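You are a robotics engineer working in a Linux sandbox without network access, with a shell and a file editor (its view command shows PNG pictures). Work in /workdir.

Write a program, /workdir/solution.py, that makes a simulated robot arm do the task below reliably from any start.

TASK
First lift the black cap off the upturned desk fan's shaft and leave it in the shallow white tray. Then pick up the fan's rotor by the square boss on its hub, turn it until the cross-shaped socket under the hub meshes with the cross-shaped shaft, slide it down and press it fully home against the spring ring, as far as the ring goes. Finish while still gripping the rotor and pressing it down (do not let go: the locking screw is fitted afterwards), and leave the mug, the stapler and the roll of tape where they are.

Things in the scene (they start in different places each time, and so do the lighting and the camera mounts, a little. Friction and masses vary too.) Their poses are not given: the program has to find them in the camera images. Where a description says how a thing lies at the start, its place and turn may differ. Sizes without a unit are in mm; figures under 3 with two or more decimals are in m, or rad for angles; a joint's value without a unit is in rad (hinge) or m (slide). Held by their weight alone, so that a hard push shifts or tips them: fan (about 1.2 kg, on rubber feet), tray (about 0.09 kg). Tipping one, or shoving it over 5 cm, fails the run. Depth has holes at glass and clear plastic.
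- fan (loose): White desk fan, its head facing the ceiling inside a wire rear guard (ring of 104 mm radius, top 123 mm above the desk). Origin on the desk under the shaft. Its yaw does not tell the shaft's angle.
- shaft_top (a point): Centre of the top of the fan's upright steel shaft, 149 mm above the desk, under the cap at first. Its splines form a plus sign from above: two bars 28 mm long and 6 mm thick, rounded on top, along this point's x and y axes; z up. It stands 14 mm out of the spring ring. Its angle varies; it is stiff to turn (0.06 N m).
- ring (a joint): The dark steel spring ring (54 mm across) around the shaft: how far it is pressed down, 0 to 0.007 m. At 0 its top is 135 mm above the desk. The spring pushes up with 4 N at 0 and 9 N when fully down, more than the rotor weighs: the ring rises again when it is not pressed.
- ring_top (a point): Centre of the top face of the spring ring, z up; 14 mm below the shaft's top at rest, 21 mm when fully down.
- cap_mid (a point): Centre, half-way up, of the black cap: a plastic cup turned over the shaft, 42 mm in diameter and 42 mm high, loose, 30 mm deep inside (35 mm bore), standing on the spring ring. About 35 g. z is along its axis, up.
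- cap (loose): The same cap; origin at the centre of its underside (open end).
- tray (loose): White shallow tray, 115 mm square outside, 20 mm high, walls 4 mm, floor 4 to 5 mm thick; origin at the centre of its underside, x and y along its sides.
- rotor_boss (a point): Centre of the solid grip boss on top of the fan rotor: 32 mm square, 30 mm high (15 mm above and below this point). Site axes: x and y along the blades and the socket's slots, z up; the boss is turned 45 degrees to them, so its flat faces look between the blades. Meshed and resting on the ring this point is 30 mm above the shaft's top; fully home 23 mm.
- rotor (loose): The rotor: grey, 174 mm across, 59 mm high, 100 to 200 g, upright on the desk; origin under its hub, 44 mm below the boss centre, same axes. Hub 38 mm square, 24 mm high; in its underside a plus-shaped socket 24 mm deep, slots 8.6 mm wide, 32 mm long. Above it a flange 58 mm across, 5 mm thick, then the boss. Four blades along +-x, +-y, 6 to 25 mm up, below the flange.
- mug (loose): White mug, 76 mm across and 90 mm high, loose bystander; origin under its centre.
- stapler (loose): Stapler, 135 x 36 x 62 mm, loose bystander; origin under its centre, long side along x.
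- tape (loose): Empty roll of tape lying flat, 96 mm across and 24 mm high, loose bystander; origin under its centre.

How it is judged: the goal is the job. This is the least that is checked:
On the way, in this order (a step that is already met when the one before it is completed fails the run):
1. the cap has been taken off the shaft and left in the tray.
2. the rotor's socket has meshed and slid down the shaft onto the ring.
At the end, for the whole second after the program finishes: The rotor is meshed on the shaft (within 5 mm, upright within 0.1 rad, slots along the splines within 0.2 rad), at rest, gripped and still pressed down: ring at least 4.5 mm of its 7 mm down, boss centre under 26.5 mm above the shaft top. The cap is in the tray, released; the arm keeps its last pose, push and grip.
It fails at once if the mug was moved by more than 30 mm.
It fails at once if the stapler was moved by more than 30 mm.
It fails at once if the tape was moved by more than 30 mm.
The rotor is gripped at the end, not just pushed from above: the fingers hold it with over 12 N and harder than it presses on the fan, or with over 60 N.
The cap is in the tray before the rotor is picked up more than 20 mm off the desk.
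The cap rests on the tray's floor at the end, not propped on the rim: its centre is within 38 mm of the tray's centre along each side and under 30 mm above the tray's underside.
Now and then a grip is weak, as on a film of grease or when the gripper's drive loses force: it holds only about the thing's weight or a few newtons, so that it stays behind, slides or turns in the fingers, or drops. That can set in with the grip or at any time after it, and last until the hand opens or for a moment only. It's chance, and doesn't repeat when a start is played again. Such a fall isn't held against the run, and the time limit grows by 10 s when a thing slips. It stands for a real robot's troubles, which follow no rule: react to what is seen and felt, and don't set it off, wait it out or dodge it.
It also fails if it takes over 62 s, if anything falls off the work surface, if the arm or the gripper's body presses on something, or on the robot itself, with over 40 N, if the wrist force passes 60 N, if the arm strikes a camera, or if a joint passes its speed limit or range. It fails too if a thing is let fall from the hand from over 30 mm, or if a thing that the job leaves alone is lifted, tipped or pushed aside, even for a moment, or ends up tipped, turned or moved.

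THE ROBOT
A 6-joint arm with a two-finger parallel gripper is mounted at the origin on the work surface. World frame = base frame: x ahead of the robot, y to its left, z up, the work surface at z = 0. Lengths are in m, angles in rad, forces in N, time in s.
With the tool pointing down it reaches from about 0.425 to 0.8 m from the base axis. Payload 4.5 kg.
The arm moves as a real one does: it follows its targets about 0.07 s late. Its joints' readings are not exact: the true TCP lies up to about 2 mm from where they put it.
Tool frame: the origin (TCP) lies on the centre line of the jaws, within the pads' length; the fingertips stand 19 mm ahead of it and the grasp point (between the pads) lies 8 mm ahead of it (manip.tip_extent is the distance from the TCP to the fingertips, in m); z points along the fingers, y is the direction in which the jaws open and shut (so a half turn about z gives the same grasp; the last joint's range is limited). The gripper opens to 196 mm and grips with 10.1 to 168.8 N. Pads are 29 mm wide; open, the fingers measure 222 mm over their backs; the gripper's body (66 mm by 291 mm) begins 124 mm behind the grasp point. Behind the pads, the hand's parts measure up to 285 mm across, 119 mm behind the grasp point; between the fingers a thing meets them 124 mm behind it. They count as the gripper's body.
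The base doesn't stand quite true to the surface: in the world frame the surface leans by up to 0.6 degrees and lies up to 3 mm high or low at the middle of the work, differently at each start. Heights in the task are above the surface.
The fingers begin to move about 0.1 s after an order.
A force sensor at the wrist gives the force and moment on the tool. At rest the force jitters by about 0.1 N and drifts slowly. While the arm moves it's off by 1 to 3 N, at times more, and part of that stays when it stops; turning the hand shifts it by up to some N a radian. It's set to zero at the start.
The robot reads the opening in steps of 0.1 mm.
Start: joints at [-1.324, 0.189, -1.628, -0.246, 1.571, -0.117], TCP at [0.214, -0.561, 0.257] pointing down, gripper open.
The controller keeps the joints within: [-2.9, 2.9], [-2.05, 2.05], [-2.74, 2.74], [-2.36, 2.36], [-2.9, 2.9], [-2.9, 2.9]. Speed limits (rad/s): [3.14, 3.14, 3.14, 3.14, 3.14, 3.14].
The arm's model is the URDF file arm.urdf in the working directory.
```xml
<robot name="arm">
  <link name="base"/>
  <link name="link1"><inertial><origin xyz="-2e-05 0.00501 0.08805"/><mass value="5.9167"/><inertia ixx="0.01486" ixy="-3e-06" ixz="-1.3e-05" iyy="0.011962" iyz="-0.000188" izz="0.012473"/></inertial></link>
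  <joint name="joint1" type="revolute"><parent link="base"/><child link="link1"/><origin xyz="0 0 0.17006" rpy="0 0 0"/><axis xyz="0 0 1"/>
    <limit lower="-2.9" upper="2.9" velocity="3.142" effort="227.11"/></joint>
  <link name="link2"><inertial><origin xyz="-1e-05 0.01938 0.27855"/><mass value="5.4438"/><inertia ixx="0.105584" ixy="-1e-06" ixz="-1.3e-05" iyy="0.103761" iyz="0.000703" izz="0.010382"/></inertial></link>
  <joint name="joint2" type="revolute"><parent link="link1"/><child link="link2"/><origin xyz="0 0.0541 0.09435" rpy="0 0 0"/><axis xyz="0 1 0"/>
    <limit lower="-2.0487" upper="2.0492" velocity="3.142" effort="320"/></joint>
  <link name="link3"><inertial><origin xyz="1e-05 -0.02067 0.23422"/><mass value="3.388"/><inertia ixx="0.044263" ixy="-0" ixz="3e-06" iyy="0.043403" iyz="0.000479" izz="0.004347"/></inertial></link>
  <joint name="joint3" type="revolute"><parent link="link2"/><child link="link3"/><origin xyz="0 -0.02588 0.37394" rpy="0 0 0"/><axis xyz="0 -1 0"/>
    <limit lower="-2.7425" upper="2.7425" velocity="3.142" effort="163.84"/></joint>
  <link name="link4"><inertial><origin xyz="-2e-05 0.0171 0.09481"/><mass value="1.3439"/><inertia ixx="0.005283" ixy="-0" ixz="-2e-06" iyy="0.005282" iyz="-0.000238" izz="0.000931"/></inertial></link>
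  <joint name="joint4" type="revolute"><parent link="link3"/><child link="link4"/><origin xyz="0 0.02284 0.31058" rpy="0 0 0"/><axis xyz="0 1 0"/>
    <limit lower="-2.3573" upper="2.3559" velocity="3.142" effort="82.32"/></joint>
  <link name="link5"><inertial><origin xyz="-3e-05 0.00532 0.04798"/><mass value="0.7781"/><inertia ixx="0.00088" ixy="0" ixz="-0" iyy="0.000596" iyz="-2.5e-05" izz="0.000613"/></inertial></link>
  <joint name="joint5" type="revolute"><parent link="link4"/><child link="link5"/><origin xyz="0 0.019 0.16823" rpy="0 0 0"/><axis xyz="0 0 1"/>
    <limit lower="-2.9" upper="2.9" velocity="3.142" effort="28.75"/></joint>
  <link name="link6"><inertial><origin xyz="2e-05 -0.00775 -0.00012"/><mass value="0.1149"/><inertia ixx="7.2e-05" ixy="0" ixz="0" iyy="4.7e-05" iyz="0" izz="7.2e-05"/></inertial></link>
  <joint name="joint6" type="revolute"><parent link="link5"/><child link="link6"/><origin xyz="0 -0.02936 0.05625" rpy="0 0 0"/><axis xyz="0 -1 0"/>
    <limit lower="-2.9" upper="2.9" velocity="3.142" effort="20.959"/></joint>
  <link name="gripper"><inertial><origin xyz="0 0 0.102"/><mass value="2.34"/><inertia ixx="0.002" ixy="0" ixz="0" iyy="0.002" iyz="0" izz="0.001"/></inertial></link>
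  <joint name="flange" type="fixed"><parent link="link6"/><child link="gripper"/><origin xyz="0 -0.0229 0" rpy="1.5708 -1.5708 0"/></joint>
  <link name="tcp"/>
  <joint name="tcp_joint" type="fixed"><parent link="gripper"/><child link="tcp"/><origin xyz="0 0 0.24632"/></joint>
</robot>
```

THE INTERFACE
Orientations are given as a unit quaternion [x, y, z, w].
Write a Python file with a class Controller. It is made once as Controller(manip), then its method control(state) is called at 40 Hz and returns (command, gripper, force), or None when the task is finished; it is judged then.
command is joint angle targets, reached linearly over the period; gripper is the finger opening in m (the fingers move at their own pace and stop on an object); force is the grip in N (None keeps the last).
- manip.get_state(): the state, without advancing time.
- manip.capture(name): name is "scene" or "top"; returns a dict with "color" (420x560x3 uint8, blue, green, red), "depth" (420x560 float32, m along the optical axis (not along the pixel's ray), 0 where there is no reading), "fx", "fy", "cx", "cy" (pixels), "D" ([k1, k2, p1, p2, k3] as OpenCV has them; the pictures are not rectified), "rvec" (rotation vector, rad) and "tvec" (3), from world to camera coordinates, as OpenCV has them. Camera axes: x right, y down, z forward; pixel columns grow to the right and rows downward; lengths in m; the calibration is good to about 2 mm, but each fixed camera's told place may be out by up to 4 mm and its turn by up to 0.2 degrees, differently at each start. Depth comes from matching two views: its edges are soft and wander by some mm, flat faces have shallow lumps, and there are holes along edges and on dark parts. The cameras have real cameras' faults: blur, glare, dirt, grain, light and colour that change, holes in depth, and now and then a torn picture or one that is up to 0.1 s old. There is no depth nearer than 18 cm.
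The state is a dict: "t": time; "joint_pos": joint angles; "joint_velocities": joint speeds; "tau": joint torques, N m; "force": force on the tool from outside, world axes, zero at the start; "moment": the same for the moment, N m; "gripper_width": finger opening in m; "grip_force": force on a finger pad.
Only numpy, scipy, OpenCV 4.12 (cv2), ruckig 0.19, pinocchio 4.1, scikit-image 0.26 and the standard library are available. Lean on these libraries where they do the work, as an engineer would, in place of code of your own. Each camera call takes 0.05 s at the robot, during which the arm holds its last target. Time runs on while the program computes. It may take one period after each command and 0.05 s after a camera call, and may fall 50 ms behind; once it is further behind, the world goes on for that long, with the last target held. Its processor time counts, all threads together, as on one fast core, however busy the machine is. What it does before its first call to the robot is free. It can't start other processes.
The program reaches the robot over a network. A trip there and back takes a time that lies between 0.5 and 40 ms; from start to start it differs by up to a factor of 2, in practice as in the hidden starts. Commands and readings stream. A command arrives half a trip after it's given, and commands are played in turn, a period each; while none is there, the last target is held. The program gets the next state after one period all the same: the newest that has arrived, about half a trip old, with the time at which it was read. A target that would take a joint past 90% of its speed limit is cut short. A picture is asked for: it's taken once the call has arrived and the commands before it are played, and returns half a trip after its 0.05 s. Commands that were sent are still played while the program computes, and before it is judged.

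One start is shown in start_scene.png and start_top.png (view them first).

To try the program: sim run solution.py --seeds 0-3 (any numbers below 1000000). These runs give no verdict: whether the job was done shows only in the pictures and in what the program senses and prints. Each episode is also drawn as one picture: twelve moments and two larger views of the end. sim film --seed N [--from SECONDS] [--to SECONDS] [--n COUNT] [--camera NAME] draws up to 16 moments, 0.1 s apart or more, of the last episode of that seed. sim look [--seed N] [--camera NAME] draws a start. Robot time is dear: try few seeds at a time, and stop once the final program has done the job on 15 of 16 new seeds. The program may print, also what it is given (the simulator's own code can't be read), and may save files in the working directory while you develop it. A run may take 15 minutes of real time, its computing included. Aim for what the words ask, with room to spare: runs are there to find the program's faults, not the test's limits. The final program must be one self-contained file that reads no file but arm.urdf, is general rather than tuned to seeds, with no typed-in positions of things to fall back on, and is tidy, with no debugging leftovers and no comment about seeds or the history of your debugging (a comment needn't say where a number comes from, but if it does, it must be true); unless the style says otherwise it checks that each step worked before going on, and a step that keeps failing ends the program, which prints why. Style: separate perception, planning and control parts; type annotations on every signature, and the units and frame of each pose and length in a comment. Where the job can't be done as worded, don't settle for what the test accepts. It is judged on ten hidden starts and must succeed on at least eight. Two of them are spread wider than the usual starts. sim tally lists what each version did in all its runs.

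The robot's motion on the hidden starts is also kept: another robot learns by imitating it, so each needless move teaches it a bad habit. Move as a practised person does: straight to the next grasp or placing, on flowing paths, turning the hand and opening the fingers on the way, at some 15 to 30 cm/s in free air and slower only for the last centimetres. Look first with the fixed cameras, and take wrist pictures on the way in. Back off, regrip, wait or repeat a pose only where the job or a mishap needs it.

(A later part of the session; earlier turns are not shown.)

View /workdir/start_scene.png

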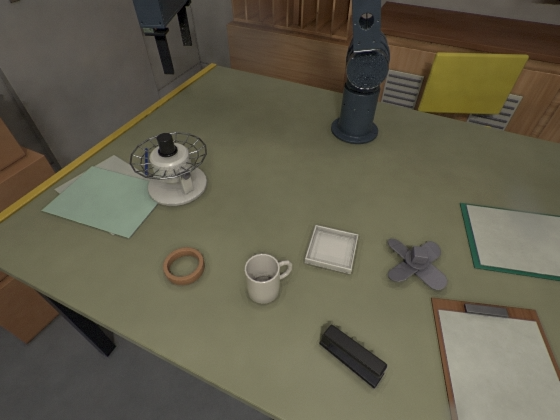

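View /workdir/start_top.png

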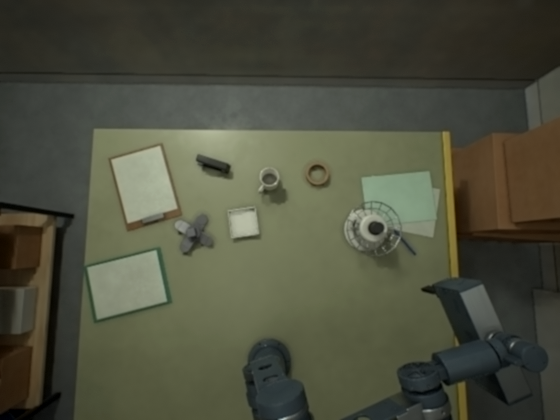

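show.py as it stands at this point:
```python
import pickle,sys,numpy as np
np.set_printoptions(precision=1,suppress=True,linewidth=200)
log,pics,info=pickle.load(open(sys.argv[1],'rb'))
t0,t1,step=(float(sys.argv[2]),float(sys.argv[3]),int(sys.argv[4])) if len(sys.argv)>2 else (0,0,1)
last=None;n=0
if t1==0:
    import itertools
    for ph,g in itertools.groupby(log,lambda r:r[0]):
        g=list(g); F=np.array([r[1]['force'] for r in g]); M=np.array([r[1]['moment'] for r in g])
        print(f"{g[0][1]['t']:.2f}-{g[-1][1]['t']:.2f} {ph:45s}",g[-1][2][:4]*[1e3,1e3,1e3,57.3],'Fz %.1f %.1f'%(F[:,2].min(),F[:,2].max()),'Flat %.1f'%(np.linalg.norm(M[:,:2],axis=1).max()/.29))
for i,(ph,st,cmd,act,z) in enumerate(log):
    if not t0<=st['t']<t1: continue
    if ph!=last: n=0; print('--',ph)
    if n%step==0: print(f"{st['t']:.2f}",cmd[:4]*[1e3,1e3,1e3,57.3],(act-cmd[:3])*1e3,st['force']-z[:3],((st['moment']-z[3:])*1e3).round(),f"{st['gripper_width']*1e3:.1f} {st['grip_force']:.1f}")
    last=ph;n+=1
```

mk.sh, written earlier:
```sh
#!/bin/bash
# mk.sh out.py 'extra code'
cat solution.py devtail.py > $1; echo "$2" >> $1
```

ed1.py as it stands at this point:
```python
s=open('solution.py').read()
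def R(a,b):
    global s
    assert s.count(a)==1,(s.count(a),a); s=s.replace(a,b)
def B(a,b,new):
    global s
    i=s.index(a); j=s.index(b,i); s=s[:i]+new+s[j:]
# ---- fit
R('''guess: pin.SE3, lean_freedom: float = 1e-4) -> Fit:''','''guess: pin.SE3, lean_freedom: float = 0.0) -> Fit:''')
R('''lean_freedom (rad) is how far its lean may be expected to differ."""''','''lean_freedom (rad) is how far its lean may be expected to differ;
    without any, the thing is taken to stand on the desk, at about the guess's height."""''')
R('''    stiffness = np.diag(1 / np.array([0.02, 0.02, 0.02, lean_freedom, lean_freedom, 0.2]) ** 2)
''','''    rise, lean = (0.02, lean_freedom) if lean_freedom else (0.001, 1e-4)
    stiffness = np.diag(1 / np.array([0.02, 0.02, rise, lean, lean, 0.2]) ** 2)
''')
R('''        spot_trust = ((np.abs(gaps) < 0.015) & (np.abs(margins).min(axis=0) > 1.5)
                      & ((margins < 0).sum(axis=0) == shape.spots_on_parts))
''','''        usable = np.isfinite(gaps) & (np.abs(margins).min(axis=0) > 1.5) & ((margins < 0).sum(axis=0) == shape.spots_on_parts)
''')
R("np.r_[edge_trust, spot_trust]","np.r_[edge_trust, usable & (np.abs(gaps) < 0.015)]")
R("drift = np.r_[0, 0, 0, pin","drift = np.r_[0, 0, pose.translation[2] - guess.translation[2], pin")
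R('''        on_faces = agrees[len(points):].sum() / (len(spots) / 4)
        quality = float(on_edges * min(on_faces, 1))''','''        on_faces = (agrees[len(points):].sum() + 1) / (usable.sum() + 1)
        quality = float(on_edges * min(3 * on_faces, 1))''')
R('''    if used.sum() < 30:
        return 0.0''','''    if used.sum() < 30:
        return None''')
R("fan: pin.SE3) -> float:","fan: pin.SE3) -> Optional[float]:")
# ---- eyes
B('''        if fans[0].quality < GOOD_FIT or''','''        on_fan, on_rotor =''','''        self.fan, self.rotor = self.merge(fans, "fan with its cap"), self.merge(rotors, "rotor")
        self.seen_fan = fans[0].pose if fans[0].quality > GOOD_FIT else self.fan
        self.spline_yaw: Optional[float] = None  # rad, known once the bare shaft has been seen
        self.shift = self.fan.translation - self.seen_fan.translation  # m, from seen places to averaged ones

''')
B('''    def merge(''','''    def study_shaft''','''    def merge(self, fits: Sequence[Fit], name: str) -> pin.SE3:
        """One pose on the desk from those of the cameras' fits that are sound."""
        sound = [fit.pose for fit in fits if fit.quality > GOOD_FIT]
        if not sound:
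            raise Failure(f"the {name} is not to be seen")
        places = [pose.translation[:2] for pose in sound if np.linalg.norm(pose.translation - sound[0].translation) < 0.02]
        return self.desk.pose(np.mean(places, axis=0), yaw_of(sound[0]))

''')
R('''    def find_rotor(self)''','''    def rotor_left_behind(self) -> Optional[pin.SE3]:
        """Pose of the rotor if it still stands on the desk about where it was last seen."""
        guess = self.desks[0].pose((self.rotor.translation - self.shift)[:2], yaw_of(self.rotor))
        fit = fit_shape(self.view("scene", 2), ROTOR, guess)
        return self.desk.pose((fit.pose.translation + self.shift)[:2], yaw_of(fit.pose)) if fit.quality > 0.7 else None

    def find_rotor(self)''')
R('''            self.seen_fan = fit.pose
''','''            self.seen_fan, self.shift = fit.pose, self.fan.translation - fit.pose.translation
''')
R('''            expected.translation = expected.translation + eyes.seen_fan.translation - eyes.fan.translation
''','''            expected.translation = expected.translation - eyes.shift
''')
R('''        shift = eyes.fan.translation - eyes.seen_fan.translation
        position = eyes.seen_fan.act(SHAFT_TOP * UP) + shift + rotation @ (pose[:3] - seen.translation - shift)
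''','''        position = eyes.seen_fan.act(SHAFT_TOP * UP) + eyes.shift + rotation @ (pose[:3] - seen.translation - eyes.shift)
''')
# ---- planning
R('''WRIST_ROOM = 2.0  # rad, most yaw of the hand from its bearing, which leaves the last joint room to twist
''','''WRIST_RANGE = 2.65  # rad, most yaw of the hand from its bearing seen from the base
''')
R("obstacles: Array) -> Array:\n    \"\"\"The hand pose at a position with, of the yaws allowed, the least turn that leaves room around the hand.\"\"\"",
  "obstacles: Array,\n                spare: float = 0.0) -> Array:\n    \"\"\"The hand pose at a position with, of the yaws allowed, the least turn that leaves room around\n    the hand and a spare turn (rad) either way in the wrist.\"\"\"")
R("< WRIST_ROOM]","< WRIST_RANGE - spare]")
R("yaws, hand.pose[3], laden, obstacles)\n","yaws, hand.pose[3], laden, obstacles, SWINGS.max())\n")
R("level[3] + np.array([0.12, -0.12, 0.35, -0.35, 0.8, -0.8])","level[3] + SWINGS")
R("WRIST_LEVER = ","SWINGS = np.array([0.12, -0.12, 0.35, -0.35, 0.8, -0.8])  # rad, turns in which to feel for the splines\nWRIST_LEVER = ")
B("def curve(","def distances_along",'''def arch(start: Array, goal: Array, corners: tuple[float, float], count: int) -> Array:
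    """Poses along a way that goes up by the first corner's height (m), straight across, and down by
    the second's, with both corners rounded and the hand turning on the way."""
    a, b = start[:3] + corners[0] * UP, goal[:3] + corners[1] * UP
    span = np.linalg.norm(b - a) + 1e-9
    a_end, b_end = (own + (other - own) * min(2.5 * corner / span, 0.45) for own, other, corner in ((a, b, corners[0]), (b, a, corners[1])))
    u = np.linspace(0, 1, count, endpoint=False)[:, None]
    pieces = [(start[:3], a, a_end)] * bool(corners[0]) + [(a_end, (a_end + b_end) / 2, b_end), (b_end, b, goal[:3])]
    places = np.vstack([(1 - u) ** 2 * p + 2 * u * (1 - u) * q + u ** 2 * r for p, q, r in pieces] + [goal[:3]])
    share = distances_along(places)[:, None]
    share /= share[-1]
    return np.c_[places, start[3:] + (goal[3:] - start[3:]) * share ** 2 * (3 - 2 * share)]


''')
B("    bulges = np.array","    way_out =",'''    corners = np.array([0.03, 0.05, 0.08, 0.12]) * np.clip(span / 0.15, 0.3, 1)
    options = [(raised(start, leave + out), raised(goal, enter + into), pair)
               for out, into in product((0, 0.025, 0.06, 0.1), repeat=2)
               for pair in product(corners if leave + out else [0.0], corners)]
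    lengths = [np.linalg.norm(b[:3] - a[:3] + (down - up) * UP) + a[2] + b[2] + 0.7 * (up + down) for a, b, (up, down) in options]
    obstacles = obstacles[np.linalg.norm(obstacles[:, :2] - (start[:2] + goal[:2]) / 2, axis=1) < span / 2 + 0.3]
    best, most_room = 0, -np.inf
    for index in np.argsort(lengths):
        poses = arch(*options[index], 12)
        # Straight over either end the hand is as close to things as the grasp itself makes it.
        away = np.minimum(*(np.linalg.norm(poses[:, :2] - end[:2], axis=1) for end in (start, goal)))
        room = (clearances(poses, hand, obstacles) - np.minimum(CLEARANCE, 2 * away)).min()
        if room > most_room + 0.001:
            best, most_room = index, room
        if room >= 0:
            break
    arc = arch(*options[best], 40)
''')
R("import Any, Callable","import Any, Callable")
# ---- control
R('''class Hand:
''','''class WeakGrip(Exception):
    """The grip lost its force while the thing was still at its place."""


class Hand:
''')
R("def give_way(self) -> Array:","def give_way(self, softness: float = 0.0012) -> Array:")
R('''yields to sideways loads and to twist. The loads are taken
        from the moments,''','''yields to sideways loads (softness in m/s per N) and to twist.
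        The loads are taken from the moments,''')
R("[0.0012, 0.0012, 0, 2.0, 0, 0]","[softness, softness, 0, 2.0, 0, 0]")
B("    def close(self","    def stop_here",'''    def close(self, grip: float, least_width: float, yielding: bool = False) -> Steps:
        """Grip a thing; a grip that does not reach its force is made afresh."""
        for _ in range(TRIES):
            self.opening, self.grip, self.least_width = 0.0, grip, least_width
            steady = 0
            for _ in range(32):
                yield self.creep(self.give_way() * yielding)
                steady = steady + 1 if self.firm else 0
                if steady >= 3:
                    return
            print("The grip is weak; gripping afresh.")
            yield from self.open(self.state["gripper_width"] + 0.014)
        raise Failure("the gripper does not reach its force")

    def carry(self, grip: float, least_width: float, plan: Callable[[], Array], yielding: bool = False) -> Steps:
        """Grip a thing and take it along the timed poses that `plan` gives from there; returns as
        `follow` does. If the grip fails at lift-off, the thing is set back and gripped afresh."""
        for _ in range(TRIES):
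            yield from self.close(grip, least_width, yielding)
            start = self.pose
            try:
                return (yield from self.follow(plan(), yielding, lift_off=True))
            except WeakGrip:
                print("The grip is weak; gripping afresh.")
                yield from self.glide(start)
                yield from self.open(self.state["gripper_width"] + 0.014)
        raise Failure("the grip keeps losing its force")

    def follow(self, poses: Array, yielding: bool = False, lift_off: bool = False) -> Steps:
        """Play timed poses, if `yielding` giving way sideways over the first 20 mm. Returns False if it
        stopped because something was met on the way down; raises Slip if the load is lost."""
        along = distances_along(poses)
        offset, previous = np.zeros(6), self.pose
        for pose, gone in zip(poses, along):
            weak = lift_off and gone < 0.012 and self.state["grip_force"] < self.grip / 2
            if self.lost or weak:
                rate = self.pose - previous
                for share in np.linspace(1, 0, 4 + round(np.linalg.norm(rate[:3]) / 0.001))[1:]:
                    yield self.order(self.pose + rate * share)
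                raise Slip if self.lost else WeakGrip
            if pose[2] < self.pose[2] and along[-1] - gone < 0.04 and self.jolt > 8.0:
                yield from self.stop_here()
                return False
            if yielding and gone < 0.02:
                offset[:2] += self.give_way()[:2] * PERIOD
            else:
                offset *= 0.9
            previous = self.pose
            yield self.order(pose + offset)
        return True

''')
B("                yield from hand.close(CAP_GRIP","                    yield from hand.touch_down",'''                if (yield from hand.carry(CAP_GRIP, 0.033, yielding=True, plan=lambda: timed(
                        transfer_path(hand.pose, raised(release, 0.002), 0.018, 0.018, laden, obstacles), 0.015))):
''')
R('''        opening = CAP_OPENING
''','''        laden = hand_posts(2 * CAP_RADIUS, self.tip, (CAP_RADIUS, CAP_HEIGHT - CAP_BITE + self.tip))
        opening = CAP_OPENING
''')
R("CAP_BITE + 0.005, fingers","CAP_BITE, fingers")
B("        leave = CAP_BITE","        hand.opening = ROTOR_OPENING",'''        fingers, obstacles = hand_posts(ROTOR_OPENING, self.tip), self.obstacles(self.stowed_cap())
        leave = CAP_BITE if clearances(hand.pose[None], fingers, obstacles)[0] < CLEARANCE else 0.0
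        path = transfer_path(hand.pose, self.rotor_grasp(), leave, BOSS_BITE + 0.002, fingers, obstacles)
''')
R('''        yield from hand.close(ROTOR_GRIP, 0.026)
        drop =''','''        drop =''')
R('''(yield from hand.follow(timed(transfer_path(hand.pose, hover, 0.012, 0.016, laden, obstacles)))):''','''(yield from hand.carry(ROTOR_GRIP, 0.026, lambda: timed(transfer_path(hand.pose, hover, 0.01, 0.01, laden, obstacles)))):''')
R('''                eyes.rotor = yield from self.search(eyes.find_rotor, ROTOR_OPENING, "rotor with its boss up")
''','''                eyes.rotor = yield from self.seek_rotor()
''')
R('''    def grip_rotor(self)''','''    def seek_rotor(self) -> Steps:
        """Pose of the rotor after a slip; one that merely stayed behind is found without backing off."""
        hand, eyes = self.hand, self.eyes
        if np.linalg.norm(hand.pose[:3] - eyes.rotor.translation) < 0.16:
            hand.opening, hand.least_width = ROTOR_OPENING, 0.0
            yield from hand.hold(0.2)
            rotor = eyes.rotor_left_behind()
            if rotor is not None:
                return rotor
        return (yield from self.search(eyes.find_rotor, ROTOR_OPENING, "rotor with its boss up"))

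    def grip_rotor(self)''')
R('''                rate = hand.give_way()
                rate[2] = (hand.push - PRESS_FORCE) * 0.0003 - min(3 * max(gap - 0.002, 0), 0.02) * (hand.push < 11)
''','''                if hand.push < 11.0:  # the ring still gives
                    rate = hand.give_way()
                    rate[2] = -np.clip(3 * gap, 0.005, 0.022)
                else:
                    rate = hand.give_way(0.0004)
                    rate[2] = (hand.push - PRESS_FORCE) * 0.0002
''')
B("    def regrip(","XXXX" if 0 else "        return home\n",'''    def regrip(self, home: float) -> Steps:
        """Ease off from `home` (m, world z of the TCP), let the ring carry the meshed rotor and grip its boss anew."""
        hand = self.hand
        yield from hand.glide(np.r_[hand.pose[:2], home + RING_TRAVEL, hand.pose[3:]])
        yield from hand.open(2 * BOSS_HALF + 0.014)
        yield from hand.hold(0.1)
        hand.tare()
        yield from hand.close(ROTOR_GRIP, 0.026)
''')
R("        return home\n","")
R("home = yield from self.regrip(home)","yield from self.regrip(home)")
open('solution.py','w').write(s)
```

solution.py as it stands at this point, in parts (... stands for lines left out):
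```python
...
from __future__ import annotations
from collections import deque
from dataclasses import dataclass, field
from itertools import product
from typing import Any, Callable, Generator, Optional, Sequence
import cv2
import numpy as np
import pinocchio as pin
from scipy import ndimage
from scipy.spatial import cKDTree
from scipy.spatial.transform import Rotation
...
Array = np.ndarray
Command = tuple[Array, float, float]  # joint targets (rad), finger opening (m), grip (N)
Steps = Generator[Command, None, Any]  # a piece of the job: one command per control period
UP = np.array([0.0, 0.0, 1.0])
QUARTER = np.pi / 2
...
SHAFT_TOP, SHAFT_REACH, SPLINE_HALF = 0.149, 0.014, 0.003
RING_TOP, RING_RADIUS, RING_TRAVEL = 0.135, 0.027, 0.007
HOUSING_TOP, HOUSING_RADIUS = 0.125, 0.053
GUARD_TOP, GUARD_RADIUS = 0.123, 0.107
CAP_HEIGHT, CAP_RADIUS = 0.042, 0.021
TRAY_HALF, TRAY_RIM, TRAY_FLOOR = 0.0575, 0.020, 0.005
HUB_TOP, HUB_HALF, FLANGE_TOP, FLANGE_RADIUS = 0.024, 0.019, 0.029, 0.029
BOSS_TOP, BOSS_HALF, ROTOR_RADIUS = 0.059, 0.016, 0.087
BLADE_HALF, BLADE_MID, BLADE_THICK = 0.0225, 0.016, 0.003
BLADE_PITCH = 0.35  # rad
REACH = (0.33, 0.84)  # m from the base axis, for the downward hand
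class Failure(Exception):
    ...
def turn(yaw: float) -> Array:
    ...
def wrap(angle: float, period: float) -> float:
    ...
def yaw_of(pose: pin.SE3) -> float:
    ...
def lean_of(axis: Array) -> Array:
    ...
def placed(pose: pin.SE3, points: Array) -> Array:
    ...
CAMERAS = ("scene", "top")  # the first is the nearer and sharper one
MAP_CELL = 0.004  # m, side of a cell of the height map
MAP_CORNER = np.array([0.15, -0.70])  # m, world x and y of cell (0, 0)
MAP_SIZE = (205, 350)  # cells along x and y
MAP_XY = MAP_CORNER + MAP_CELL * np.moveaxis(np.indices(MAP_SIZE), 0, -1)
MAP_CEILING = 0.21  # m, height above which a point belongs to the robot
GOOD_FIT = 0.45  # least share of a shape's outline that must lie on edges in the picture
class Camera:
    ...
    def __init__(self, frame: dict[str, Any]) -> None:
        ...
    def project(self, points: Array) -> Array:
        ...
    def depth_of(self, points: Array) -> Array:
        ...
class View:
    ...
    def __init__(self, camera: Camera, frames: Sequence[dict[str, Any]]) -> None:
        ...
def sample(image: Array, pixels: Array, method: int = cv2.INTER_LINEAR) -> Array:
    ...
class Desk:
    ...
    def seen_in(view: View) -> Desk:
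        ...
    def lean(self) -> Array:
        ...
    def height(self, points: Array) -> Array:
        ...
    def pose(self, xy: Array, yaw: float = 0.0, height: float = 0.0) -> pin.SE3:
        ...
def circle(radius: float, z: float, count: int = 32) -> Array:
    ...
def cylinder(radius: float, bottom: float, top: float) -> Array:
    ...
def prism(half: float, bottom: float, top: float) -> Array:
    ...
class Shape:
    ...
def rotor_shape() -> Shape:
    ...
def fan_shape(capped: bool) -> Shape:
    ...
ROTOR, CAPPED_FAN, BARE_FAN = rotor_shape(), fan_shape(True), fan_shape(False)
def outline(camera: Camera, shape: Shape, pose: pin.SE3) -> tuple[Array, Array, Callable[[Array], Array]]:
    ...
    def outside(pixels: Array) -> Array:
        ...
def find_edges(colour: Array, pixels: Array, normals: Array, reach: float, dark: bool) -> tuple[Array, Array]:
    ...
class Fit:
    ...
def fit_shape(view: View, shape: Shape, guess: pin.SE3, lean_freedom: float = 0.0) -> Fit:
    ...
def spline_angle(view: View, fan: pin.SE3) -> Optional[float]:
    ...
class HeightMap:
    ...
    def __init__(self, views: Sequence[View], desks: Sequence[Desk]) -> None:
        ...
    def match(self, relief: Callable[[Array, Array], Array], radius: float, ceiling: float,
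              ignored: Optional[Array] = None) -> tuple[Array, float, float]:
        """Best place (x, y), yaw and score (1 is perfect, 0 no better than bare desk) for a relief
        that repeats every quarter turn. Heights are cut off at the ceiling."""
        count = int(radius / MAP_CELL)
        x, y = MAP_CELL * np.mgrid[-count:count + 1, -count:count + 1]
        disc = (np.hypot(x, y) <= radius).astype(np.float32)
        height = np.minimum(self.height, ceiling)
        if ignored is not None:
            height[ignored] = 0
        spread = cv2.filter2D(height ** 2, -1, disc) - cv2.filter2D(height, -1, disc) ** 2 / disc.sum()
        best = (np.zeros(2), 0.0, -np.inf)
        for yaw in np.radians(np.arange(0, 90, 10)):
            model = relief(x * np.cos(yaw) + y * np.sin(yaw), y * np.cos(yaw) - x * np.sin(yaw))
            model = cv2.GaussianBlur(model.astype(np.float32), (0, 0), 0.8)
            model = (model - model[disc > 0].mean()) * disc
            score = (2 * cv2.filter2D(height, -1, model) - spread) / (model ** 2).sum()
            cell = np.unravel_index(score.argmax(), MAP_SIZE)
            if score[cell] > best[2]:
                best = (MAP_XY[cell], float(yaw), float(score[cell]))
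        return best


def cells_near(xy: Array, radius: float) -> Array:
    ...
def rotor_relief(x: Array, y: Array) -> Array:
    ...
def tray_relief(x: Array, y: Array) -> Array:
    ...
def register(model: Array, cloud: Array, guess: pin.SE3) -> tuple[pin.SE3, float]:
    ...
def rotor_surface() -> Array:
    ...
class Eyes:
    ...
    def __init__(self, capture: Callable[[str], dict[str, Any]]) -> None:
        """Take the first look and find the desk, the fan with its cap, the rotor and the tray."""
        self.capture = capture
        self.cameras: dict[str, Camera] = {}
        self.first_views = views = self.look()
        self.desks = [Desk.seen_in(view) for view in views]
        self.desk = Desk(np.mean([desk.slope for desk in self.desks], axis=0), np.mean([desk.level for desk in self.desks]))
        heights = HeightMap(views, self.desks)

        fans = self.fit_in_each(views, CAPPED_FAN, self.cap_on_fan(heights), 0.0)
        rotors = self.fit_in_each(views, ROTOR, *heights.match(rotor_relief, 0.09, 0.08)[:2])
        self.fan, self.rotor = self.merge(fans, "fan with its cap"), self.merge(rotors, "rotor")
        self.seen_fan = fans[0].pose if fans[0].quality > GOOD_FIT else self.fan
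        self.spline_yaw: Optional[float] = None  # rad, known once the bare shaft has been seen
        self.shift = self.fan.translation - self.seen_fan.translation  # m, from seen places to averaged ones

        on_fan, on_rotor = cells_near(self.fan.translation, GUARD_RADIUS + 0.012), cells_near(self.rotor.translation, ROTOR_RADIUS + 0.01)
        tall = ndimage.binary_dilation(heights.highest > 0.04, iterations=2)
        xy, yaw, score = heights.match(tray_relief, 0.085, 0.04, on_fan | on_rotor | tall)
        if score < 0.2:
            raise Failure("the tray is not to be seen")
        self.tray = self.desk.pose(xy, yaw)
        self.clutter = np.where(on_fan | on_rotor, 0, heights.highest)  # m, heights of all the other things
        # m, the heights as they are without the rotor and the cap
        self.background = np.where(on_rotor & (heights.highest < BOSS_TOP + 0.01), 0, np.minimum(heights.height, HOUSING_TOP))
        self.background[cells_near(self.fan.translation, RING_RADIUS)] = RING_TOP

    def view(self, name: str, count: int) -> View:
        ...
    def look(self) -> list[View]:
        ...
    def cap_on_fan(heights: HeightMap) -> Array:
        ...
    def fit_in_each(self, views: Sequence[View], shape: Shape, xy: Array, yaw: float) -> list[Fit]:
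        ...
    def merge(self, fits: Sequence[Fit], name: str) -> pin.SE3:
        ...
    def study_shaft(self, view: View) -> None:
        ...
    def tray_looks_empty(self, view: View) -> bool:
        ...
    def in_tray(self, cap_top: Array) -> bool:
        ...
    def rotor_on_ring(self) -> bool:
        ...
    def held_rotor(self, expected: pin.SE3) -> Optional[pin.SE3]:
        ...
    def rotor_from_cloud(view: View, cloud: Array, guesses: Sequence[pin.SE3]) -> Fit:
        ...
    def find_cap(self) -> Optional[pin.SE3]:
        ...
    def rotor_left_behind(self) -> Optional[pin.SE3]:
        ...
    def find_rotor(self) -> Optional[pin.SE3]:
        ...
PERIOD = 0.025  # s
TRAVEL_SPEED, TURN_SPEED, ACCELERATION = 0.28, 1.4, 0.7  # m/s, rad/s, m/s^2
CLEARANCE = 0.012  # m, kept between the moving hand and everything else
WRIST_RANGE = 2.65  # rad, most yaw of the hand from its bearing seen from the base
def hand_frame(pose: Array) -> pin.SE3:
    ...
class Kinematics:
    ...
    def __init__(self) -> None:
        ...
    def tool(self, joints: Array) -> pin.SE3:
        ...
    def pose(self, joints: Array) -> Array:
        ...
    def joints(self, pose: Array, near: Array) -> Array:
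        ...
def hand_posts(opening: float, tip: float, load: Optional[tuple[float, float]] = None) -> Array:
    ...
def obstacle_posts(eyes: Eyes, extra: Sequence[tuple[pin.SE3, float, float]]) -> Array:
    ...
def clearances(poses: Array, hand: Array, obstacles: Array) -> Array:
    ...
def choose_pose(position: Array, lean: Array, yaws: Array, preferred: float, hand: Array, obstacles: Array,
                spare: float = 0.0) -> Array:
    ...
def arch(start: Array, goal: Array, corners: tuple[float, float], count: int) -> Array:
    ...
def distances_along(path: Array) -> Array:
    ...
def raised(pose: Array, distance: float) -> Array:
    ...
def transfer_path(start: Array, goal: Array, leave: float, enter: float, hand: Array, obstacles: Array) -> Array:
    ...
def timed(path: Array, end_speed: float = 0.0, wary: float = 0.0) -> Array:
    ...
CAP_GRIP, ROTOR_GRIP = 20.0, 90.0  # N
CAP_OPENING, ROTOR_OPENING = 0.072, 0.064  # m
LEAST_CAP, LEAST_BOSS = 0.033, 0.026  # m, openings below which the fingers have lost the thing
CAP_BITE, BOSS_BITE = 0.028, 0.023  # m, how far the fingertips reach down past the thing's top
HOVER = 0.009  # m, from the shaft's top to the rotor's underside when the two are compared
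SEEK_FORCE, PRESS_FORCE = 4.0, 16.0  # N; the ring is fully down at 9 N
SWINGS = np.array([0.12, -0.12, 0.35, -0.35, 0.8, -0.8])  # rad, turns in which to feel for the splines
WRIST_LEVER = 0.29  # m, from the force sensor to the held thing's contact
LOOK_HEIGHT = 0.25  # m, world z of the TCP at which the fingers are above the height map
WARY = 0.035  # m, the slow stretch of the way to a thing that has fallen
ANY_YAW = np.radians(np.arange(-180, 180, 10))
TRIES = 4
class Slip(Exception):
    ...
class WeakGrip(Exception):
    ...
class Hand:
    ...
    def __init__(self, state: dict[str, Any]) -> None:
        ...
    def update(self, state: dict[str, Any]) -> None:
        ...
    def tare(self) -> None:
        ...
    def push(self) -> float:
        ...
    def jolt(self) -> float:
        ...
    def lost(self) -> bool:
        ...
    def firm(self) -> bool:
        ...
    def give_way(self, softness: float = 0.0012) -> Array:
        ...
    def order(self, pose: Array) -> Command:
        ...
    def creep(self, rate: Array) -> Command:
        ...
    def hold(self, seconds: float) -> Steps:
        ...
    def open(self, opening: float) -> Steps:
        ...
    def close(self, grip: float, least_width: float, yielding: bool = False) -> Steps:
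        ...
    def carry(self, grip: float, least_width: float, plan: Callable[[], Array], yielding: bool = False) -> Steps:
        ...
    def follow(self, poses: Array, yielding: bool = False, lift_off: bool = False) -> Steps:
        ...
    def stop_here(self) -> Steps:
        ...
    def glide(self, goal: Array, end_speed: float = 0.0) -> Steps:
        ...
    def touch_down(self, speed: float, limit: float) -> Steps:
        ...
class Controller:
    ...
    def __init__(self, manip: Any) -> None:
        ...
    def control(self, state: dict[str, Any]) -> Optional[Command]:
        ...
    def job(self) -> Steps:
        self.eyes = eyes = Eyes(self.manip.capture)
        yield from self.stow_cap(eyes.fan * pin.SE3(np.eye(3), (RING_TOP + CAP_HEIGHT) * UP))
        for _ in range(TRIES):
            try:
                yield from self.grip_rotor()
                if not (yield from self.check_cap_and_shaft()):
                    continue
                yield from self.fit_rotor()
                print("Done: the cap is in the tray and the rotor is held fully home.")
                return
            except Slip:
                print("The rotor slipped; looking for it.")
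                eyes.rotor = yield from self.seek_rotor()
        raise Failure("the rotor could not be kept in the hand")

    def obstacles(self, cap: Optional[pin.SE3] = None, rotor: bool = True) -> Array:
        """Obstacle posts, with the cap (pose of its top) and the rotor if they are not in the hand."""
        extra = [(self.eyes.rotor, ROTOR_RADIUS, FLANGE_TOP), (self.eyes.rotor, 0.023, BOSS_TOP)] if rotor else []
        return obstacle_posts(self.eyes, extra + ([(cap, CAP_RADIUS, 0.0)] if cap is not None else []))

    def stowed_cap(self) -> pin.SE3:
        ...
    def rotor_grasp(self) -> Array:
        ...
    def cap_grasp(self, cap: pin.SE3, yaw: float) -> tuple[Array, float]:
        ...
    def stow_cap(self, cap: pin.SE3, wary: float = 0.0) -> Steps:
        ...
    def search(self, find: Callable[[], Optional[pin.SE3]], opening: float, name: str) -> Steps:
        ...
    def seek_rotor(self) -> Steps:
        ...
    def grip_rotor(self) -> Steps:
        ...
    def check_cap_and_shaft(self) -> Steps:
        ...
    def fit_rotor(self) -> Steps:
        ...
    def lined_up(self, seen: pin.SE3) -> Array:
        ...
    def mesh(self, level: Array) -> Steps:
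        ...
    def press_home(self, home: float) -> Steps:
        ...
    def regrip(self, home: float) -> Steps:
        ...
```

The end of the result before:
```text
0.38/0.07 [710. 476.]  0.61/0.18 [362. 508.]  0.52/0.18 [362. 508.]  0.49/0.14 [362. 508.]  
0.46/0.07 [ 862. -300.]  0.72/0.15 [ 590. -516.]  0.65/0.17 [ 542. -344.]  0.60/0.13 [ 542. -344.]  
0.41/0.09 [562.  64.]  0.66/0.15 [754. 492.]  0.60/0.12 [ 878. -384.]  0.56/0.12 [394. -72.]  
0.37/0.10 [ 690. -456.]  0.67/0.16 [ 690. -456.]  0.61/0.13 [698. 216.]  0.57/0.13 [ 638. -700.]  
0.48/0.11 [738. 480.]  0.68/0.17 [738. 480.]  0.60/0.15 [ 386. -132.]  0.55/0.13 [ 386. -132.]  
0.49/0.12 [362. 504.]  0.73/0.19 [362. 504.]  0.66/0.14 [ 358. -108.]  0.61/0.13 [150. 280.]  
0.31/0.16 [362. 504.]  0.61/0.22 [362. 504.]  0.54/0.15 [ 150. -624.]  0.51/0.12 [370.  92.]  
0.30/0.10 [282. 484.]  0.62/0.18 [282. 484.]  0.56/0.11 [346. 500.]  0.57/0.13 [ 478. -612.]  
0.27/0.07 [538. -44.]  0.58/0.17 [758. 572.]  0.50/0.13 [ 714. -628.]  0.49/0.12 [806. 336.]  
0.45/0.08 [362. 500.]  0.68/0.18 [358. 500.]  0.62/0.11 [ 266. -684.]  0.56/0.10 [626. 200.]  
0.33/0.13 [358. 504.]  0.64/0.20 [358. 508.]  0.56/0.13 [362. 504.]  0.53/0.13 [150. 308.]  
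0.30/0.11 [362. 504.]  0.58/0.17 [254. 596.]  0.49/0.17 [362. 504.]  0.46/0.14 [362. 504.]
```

```bash
cd /workdir; cat > ed6.py <<'E'
exec(open('ed1.py').read().split('# ---- fit')[0])
R("        height = np.minimum(self.height, ceiling)\n","        height = np.minimum(cv2.GaussianBlur(self.height, (0, 0), 0.8), ceiling)\n")
R("if score < 0.2:","if score < 0.3:")
R("        self.eyes = eyes = Eyes(self.manip.capture)\n","        self.eyes = eyes = self.first_look()\n")
R('''    def obstacles(self''','''    def first_look(self) -> Eyes:
        """Find everything, with fresh pictures if the first ones do not do."""
        for _ in range(TRIES - 1):
            try:
                return Eyes(self.manip.capture)
            except Failure as failure:
                print(f"Looking again: {failure}.")
        return Eyes(self.manip.capture)

    def obstacles(self''')
open('solution.py','w').write(s)
E
python ed6.py; cat >> devtail.py <<'E'
def crooked(a,dz):
    old=_Base.rotor_grasp
    def g(s):
        p=old(s); p[4:]+=a*np.array([-np.sin(p[3]),np.cos(p[3])]); p[2]+=dz; return p
    _Base.rotor_grasp=g
E
./mk.sh devC.py "FAULT=both(drop('stow_cap/carry/follow',0.55),drop('fit_rotor/mesh',0.3))"; sim run devC.py --seeds 11
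./mk.sh devD.py "crooked(0.18,0.006); FAULT=drop('stow_cap/carry/follow',0.25)"; sim run devD.py --seeds 12-13
```

```text
seed 11: ran (28.5 s, 0.14 s of it while the program computed)
  peaks (forces smoothed over 0.04 s; joint_speed as a share of its limit): {'wrist_N': 19.49, 'joint_speed': 0.35}
  printed:
    The cap slipped; looking for it.
    corr [ 3.3  3.4 -7.9 -5.4 -0.   0. ] lean [-0.001 -0.002]
    The rotor did not go home; lifting it to line it up again.
    corr [-9.000e-01  1.000e-01  5.000e-01  1.008e+02  2.000e-01 -3.000e-01] lean [-0.003 -0.007]
    Done: the cap is in the tray and the rotor is held fully home.
    t_done 27.16 final-level [  1.    0.2 -21.6 -43.5] push 20.4 grip 90.0
    logs/2186597.pkl 22
seed 11 drawn, picture: /workdir/pics/film_28_11.png
1 run
seed 12: ran (27.22 s, 0.57 s of it while the program computed)
  peaks (forces smoothed over 0.04 s; joint_speed as a share of its limit): {'wrist_N': 19.28, 'joint_speed': 0.35}
  printed:
    The cap slipped; looking for it.
    corr [  2.7   3.3  -0.7  28.4 130.2  -2.8] lean [-0.133  0.006]
    The grip gave way on the boss; gripping afresh.
    Done: the cap is in the tray and the rotor is held fully home.
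    t_done 25.9 final-level [ -2.6  -1.  -21.2  22.2] push 16.3 grip 90.0
    logs/2187391.pkl 19
seed 13: ran (25.67 s, 0.78 s of it while the program computed)
  peaks (forces smoothed over 0.04 s; joint_speed as a share of its limit): {'wrist_N': 18.9, 'joint_speed': 0.45}
  printed:
    The cap slipped; looking for it.
    corr [  1.8   2.9  -2.6   1.2 153.3  68. ] lean [-0.154 -0.068]
    Done: the cap is in the tray and the rotor is held fully home.
    t_done 24.19 final-level [ -2.3   1.1 -20.1  68.2] push 19.4 grip 90.0
    logs/2187306.pkl 19
seed 12 drawn, picture: /workdir/pics/film_30_12.png
seed 13 drawn, picture: /workdir/pics/film_30_13.png
2 run
```

```bash
cd /workdir; python show.py logs/2186597.pkl;python show.py logs/2187391.pkl; python show.py logs/2187391.pkl 20.3 26 5;  python show.py logs/2187306.pkl | tail -8
```

View /workdir/pics/film_30_12.png

```text
0.00-4.50 stow_cap/follow                               [443.3 243.  167.4 -88.5] Fz -2.5 2.9 Flat 1.1
4.53-4.55 stow_cap/hold                                 [443.3 243.  167.4 -88.5] Fz -0.0 0.0 Flat 0.1
4.58-4.92 stow_cap/carry/close                          [443.3 243.  167.4 -88.5] Fz -0.3 0.6 Flat 0.5
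4.95-6.30 stow_cap/carry/follow                         [462.9  39.3 136.2 -88.5] Fz -2.9 2.5 Flat 1.2
6.33-7.50 stow_cap/search/glide/follow                  [462.9  39.3 250.  -88.5] Fz -3.5 3.0 Flat 0.9
7.53-7.65 stow_cap/search/hold                          [462.9  39.3 250.  -88.5] Fz 0.2 0.6 Flat 0.1
7.67-11.57 stow_cap/follow                               [ 618.2 -180.1   34.1  -58.5] Fz -2.3 2.9 Flat 0.7
11.60-11.62 stow_cap/hold                                 [ 618.2 -180.1   34.1  -58.5] Fz -0.3 -0.1 Flat 0.1
11.65-11.95 stow_cap/carry/close                          [ 618.2 -180.1   34.1  -58.5] Fz -0.3 0.6 Flat 0.3
11.97-14.35 stow_cap/carry/follow                         [465.9   8.1  41.1 -88.5] Fz -2.5 3.0 Flat 1.0
14.38-14.78 stow_cap/touch_down                           [465.9   8.1  34.8 -88.5] Fz -0.9 1.0 Flat 0.1
14.80-14.85 stow_cap/touch_down/stop_here                 [465.9   8.1  36.5 -88.5] Fz 9.4 13.9 Flat 3.1
14.88-15.07 stow_cap/open                                 [465.9   8.1  36.5 -88.5] Fz -0.4 14.5 Flat 3.1
15.10-17.05 grip_rotor/follow                             [ 447.  -211.5   56.   -88.5] Fz -2.1 3.3 Flat 1.1
17.07-17.07 grip_rotor                                    [ 447.  -211.5   56.   -88.5] Fz -0.2 -0.2 Flat 0.1
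17.10-17.61 fit_rotor/carry/close                         [ 447.  -211.5   56.   -88.5] Fz -0.2 0.9 Flat 0.2
17.63-20.31 fit_rotor/carry/follow                        [443.2 243.2 212.4  -5.6] Fz -4.1 3.0 Flat 1.2
20.33-20.46 fit_rotor/hold                                [443.2 243.2 212.4  -5.6] Fz -1.8 -1.5 Flat 0.2
20.48-20.98 fit_rotor/glide/follow                        [446.1 246.1 207.3  -5.9] Fz -1.5 -0.0 Flat 0.3
21.01-23.98 fit_rotor/mesh                                [446.9 246.8 199.8 -11.6] Fz -1.7 4.1 Flat 5.0
24.01-24.48 fit_rotor/glide/follow                        [446.9 246.8 213.4 -11.6] Fz -3.9 3.2 Flat 3.2
24.51-24.63 fit_rotor/hold                                [446.9 246.8 213.4 -11.6] Fz -1.5 0.2 Flat 0.2
24.66-25.03 fit_rotor/glide/follow                        [446.4 246.9 214.9  -8.2] Fz -2.0 -1.3 Flat 0.2
25.06-25.66 fit_rotor/mesh                                [446.4 246.9 206.1  -8.3] Fz -2.9 -0.6 Flat 0.2
25.68-27.13 fit_rotor/press_home                          [445.3 246.  190.8  -8.3] Fz -1.8 19.5 Flat 6.7
27.16-27.16 all                                           [445.3 246.  190.8  -8.3] Fz 19.1 19.1 Flat 6.1
0.00-2.92 stow_cap/follow                               [ 448.8 -382.5  168.8  -84.7] Fz -2.3 2.9 Flat 1.1
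2.94-2.97 stow_cap/hold                                 [ 448.8 -382.5  168.8  -84.7] Fz -0.5 -0.4 Flat 0.1
2.99-3.34 stow_cap/carry/close                          [ 448.8 -382.5  168.8  -84.7] Fz -0.2 0.7 Flat 0.2
3.37-4.39 stow_cap/carry/follow                         [ 443.9 -260.9  173.7  -84.7] Fz -3.1 3.2 Flat 1.1
4.42-5.42 stow_cap/search/glide/follow                  [ 443.9 -260.9  250.   -84.7] Fz -2.5 2.2 Flat 1.1
5.44-5.57 stow_cap/search/hold                          [ 443.9 -260.9  250.   -84.7] Fz -0.0 0.3 Flat 0.1
5.59-8.78 stow_cap/follow                               [ 446.1 -384.4  166.3  -84.7] Fz -1.7 2.5 Flat 0.7
8.81-8.83 stow_cap/hold                                 [ 446.1 -384.4  166.3  -84.7] Fz 0.1 0.2 Flat 0.0
8.86-9.21 stow_cap/carry/close                          [ 446.2 -384.4  166.3  -84.7] Fz -0.2 0.4 Flat 1.5
9.23-12.01 stow_cap/carry/follow                         [437.6 -87.8  40.  -84.7] Fz -3.4 2.5 Flat 4.2
12.03-12.53 stow_cap/touch_down                           [437.6 -87.8  32.1 -84.7] Fz -1.0 0.0 Flat 0.1
12.56-12.61 stow_cap/touch_down/stop_here                 [437.6 -87.8  33.7 -84.7] Fz 13.9 18.6 Flat 5.5
12.63-12.81 stow_cap/open                                 [437.6 -87.8  33.7 -84.7] Fz -0.1 13.6 Flat 4.1
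12.83-15.76 grip_rotor/follow                             [457.  367.9  58.7 -84.7] Fz -2.6 3.6 Flat 1.8
15.78-15.78 grip_rotor                                    [457.  367.9  58.7 -84.7] Fz -0.4 -0.4 Flat 1.6
15.81-16.24 fit_rotor/carry/close                         [457.  367.9  58.7 -84.7] Fz -0.5 0.1 Flat 1.6
16.27-19.94 fit_rotor/carry/follow                        [ 448.4 -382.4  213.8  -89.1] Fz -4.5 1.6 Flat 1.9
19.97-20.09 fit_rotor/hold                                [ 448.4 -382.4  213.8  -89.1] Fz -1.9 -1.5 Flat 0.1
20.12-20.50 fit_rotor/glide/follow                        [ 450.4 -380.1  214.7  -87.9] Fz -1.8 -1.0 Flat 0.6
20.52-21.98 fit_rotor/mesh                                [ 448.3 -379.5  206.2  -86.1] Fz -2.4 8.7 Flat 7.9
22.00-23.70 fit_rotor/press_home                          [ 448.  -379.5  187.7  -86.7] Fz -1.6 7.6 Flat 2.8
23.73-24.18 fit_rotor/press_home/regrip/glide/follow      [ 448.  -379.5  199.1  -86.7] Fz -2.6 6.6 Flat 5.1
24.20-24.38 fit_rotor/press_home/regrip/open              [ 448.  -379.5  199.1  -86.7] Fz -2.2 0.4 Flat 3.5
24.40-24.48 fit_rotor/press_home/regrip/hold              [ 448.  -379.5  199.1  -86.7] Fz -0.0 0.3 Flat 0.9
24.50-24.77 fit_rotor/press_home/regrip/close             [ 448.  -379.5  199.1  -86.7] Fz 0.2 1.4 Flat 2.5
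24.80-25.88 fit_rotor/press_home                          [ 447.2 -378.4  189.9  -86.2] Fz 0.1 19.8 Flat 6.1
25.90-25.90 all                                           [ 447.2 -378.4  189.9  -86.2] Fz 16.5 16.5 Flat 2.4
-- fit_rotor/glide/follow
20.38 [ 448.5 -382.2  213.8  -89.1] [-0.1 -0.2  0. ] [ 0.1 -0.1 -0.2] [ 8. 10.  4.] 31.6 90.0
20.50 [ 450.4 -380.1  214.7  -87.9] [-1.7 -1.8 -1.1] [1.1 3.  0.1] [159. 101.   8.] 31.6 90.0
-- fit_rotor/mesh
20.52 [ 450.4 -380.1  214.4  -87.9] [-1.4 -1.4 -0.7] [1.  3.4 1.1] [114.  92.  11.] 31.6 90.0
20.65 [ 450.4 -380.2  212.6  -87.9] [-0.4 -0.   1. ] [ 0.5 -1.7 -0.3] [-419.   30.  -10.] 31.6 90.0
20.77 [ 450.4 -380.4  210.9  -87.9] [-0.2 -0.1  1.5] [ 0.  -0.3  0.1] [-284.   22.  -12.] 31.6 90.0
20.90 [ 450.3 -380.4  209.5  -87.9] [ 0.1 -0.1  1.6] [-1.2  1.1  2.9] [254. 504.  36.] 31.6 90.0
21.02 [ 449.6 -379.8  210.3  -86.8] [ 0.7 -0.7 -0.1] [-4.9  5.1  9.1] [1547. 1683.  111.] 31.6 90.0
21.15 [ 449.  -379.4  210.4  -86.1] [ 0.7 -0.4 -0.9] [-2.   1.6  1.6] [278. 603.  15.] 31.6 90.0
21.27 [ 449.  -379.4  209.8  -86.1] [ 0.2  0.1 -0.2] [ 0.4 -0.3  0. ] [-274.   46.  -12.] 31.6 90.0
21.40 [ 449.  -379.5  209.   -86.1] [-0.1  0.3  0. ] [0.3 0.1 0.3] [-302.   26.   -0.] 31.6 90.0
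21.52 [ 448.9 -379.6  208.3  -86.1] [-0.   0.2  0.5] [-0.2  0.2  0.4] [-99. 191.  -9.] 31.6 90.0
21.65 [ 448.8 -379.6  207.7  -86.1] [0.1 0.1 0.8] [-0.9  0.7  0.9] [ 94. 398.  -7.] 31.6 90.0
21.77 [ 448.6 -379.6  207.2  -86.1] [0.1 0.  0.9] [-1.4  0.9  1.1] [146. 461.   5.] 31.6 90.0
21.90 [ 448.4 -379.5  206.6  -86.1] [0.2 0.  1. ] [-0.9  0.8  0.3] [ 46. 378.   2.] 31.6 90.0
-- fit_rotor/press_home
22.00 [ 448.3 -379.5  205.6  -86.1] [ 0.1 -0.   1.3] [-0.5  1.   0.8] [ 19. 215.  -6.] 31.6 90.0
22.12 [ 448.2 -379.5  202.9  -86.1] [ 0.2 -0.1  2.8] [-0.2  1.5  0.5] [100. 254. -12.] 31.6 90.0
22.25 [ 448.2 -379.5  200.1  -86.2] [0.2 0.  2.6] [0.4 0.5 0.3] [-91. -46. -11.] 31.6 90.0
22.38 [ 448.2 -379.6  197.4  -86.3] [0.1 0.  2.6] [0.1 0.6 0.2] [-119. -105.  -20.] 31.6 90.0
22.50 [ 448.1 -379.4  195.   -86.2] [ 0.4 -0.3  2.7] [-1.2  1.5  4.9] [644. 469.  -7.] 31.6 90.0
22.62 [ 447.9 -379.1  193.4  -86.3] [ 0.5 -0.5  2.1] [-0.4  0.6  6. ] [379. 178. -25.] 31.6 90.0
22.75 [ 447.9 -379.   192.4  -86.5] [ 0.5 -0.6  1.7] [-0.   0.   7.1] [214.  30. -27.] 31.6 90.0
22.88 [ 447.9 -378.9  191.8  -86.5] [ 0.5 -0.7  1.5] [-0.2  0.3  7.9] [204. 125.  10.] 31.6 90.0
23.00 [ 447.8 -378.9  191.2  -86.5] [ 0.5 -0.8  1.6] [ 0.1 -0.   8.4] [207. 141.   0.] 31.6 90.0
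23.12 [ 447.8 -378.8  190.5  -86.5] [ 0.6 -0.8  1.7] [-0.7  0.1  9.1] [205. 121.  -5.] 31.6 90.0
23.25 [ 447.8 -378.9  189.9  -86.5] [ 0.5 -0.6  1.6] [ 1.  -0.9  6.1] [-511. -173.  -26.] 31.6 90.0
23.38 [ 447.9 -379.2  189.3  -86.7] [ 0.3 -0.3  1.3] [ 1.3 -1.3  7.1] [-556. -318.  -20.] 31.6 90.0
23.50 [ 448.  -379.4  188.7  -86.7] [ 0.3 -0.2  1.1] [ 0.7 -0.8  7.1] [-300. -119.  -13.] 31.6 90.0
23.62 [ 448.  -379.5  188.   -86.7] [ 0.3 -0.1  1. ] [ 0.4 -0.   7.3] [-113.   81.    8.] 31.6 90.0
-- fit_rotor/press_home/regrip/glide/follow
23.73 [ 448.  -379.5  187.7  -86.7] [ 0.3 -0.1  0.8] [0.2 0.2 7.9] [-27. 157.  10.] 31.6 90.0
23.85 [ 448.  -379.5  191.1  -86.7] [ 0.3 -0.1 -2.8] [0.7 0.4 8.1] [-30. 171.  30.] 31.6 90.0
23.98 [ 448.  -379.5  196.6  -86.7] [ 0.1  0.1 -6.1] [ 1.1 -1.   6.1] [-614. -253.  -14.] 31.6 90.0
24.10 [ 448.  -379.5  199.   -86.7] [-0.2  0.4 -3.7] [ 0.5 -0.7  0.2] [-500. -204.  -40.] 31.6 90.0
-- fit_rotor/press_home/regrip/open
24.20 [ 448.  -379.5  199.1  -86.7] [-0.2  0.4 -1.7] [ 2.  -1.6  0. ] [-851. -568.  -84.] 31.6 90.0
24.32 [ 448.  -379.5  199.1  -86.7] [-0.3  0.4 -1.1] [ 1.5 -1.4 -0.6] [-776. -479.  -56.] 31.6 90.0
-- fit_rotor/press_home/regrip/hold
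24.40 [ 448.  -379.5  199.1  -86.7] [-0.2  0.4 -0.8] [-0.  -0.3  1.5] [-266.   28.   -5.] 40.2 0.0
-- fit_rotor/press_home/regrip/close
24.50 [ 448.  -379.5  199.1  -86.7] [-0.1  0.3 -0.4] [ 0.3 -0.1 -0.1] [-6.  1.  1.] 45.3 0.0
24.62 [ 448.  -379.5  199.1  -86.7] [-0.1  0.2 -0.2] [ 0.2 -0.   0.2] [-3.  5.  7.] 45.9 0.0
24.75 [ 448.  -379.5  199.1  -86.7] [-0.1  0.1 -0.1] [-0.4  0.3  1.2] [ 79. 135.   6.] 31.6 90.0
-- fit_rotor/press_home
24.80 [ 448.  -379.5  198.6  -86.7] [-0.1  0.1  0.5] [0.2 0.5 0.1] [86. 97. 10.] 31.6 90.0
24.93 [ 447.9 -379.4  196.   -86.7] [ 0.1 -0.1  3.1] [-0.1  0.9  0.7] [163. 227.  15.] 31.6 90.0
25.05 [ 447.8 -379.3  193.6  -86.6] [ 0.6 -0.6  3.9] [-0.2  0.2  2.9] [169. 168.   2.] 31.6 90.0
25.18 [ 447.8 -379.3  192.1  -86.6] [ 0.5 -0.6  2.8] [0.7 0.2 4.1] [  -9. -151.  -29.] 31.6 90.0
25.30 [ 447.9 -379.3  191.4  -86.9] [ 0.4 -0.6  1.9] [ 0.9 -1.   5.8] [  -7. -203.  -24.] 31.6 90.0
25.43 [ 448.  -379.3  190.8  -86.9] [ 0.4 -0.6  1.8] [-0.1 -0.4  5.7] [103.  35.   5.] 31.6 90.0
25.55 [ 447.9 -379.3  190.2  -86.9] [ 0.5 -0.7  1.9] [-0.3  0.   7.1] [153.  93.  23.] 31.6 90.0
25.68 [ 447.7 -379.   189.9  -86.4] [ 0.8 -1.   2. ] [-3.   2.9 14.1] [1118. 1051.   52.] 31.6 90.0
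25.80 [ 447.3 -378.6  189.9  -86.2] [ 1.2 -1.6  1.9] [-4.   3.4 19.6] [1415. 1352.   30.] 31.6 90.0
-- all
25.90 [ 447.2 -378.4  189.9  -86.2] [ 1.3 -1.7  1.9] [-1.7  1.6 16.3] [685. 566. -22.] 31.6 90.0
15.28-15.28 grip_rotor                                    [633.3 244.1  61.  -38.5] Fz 0.0 0.0 Flat 1.6
15.30-15.76 fit_rotor/carry/close                         [633.3 244.1  61.  -38.5] Fz 0.2 1.2 Flat 1.6
15.78-18.48 fit_rotor/carry/follow                        [ 514.3 -208.7  212.4  -68.1] Fz -3.2 2.4 Flat 2.1
18.51-18.63 fit_rotor/hold                                [ 514.3 -208.7  212.4  -68.1] Fz -1.7 -1.0 Flat 0.1
18.66-19.09 fit_rotor/glide/follow                        [ 515.6 -207.   212.   -68. ] Fz -1.3 -0.2 Flat 0.7
19.12-22.89 fit_rotor/mesh                                [ 513.9 -204.7  203.2  -65.2] Fz -1.3 6.6 Flat 5.9
22.92-24.17 fit_rotor/press_home                          [ 511.8 -203.4  187.9  -64.1] Fz -1.3 18.9 Flat 6.6
24.19-24.19 all                                           [ 511.8 -203.4  187.9  -64.1] Fz 18.2 18.2 Flat 6.0
```

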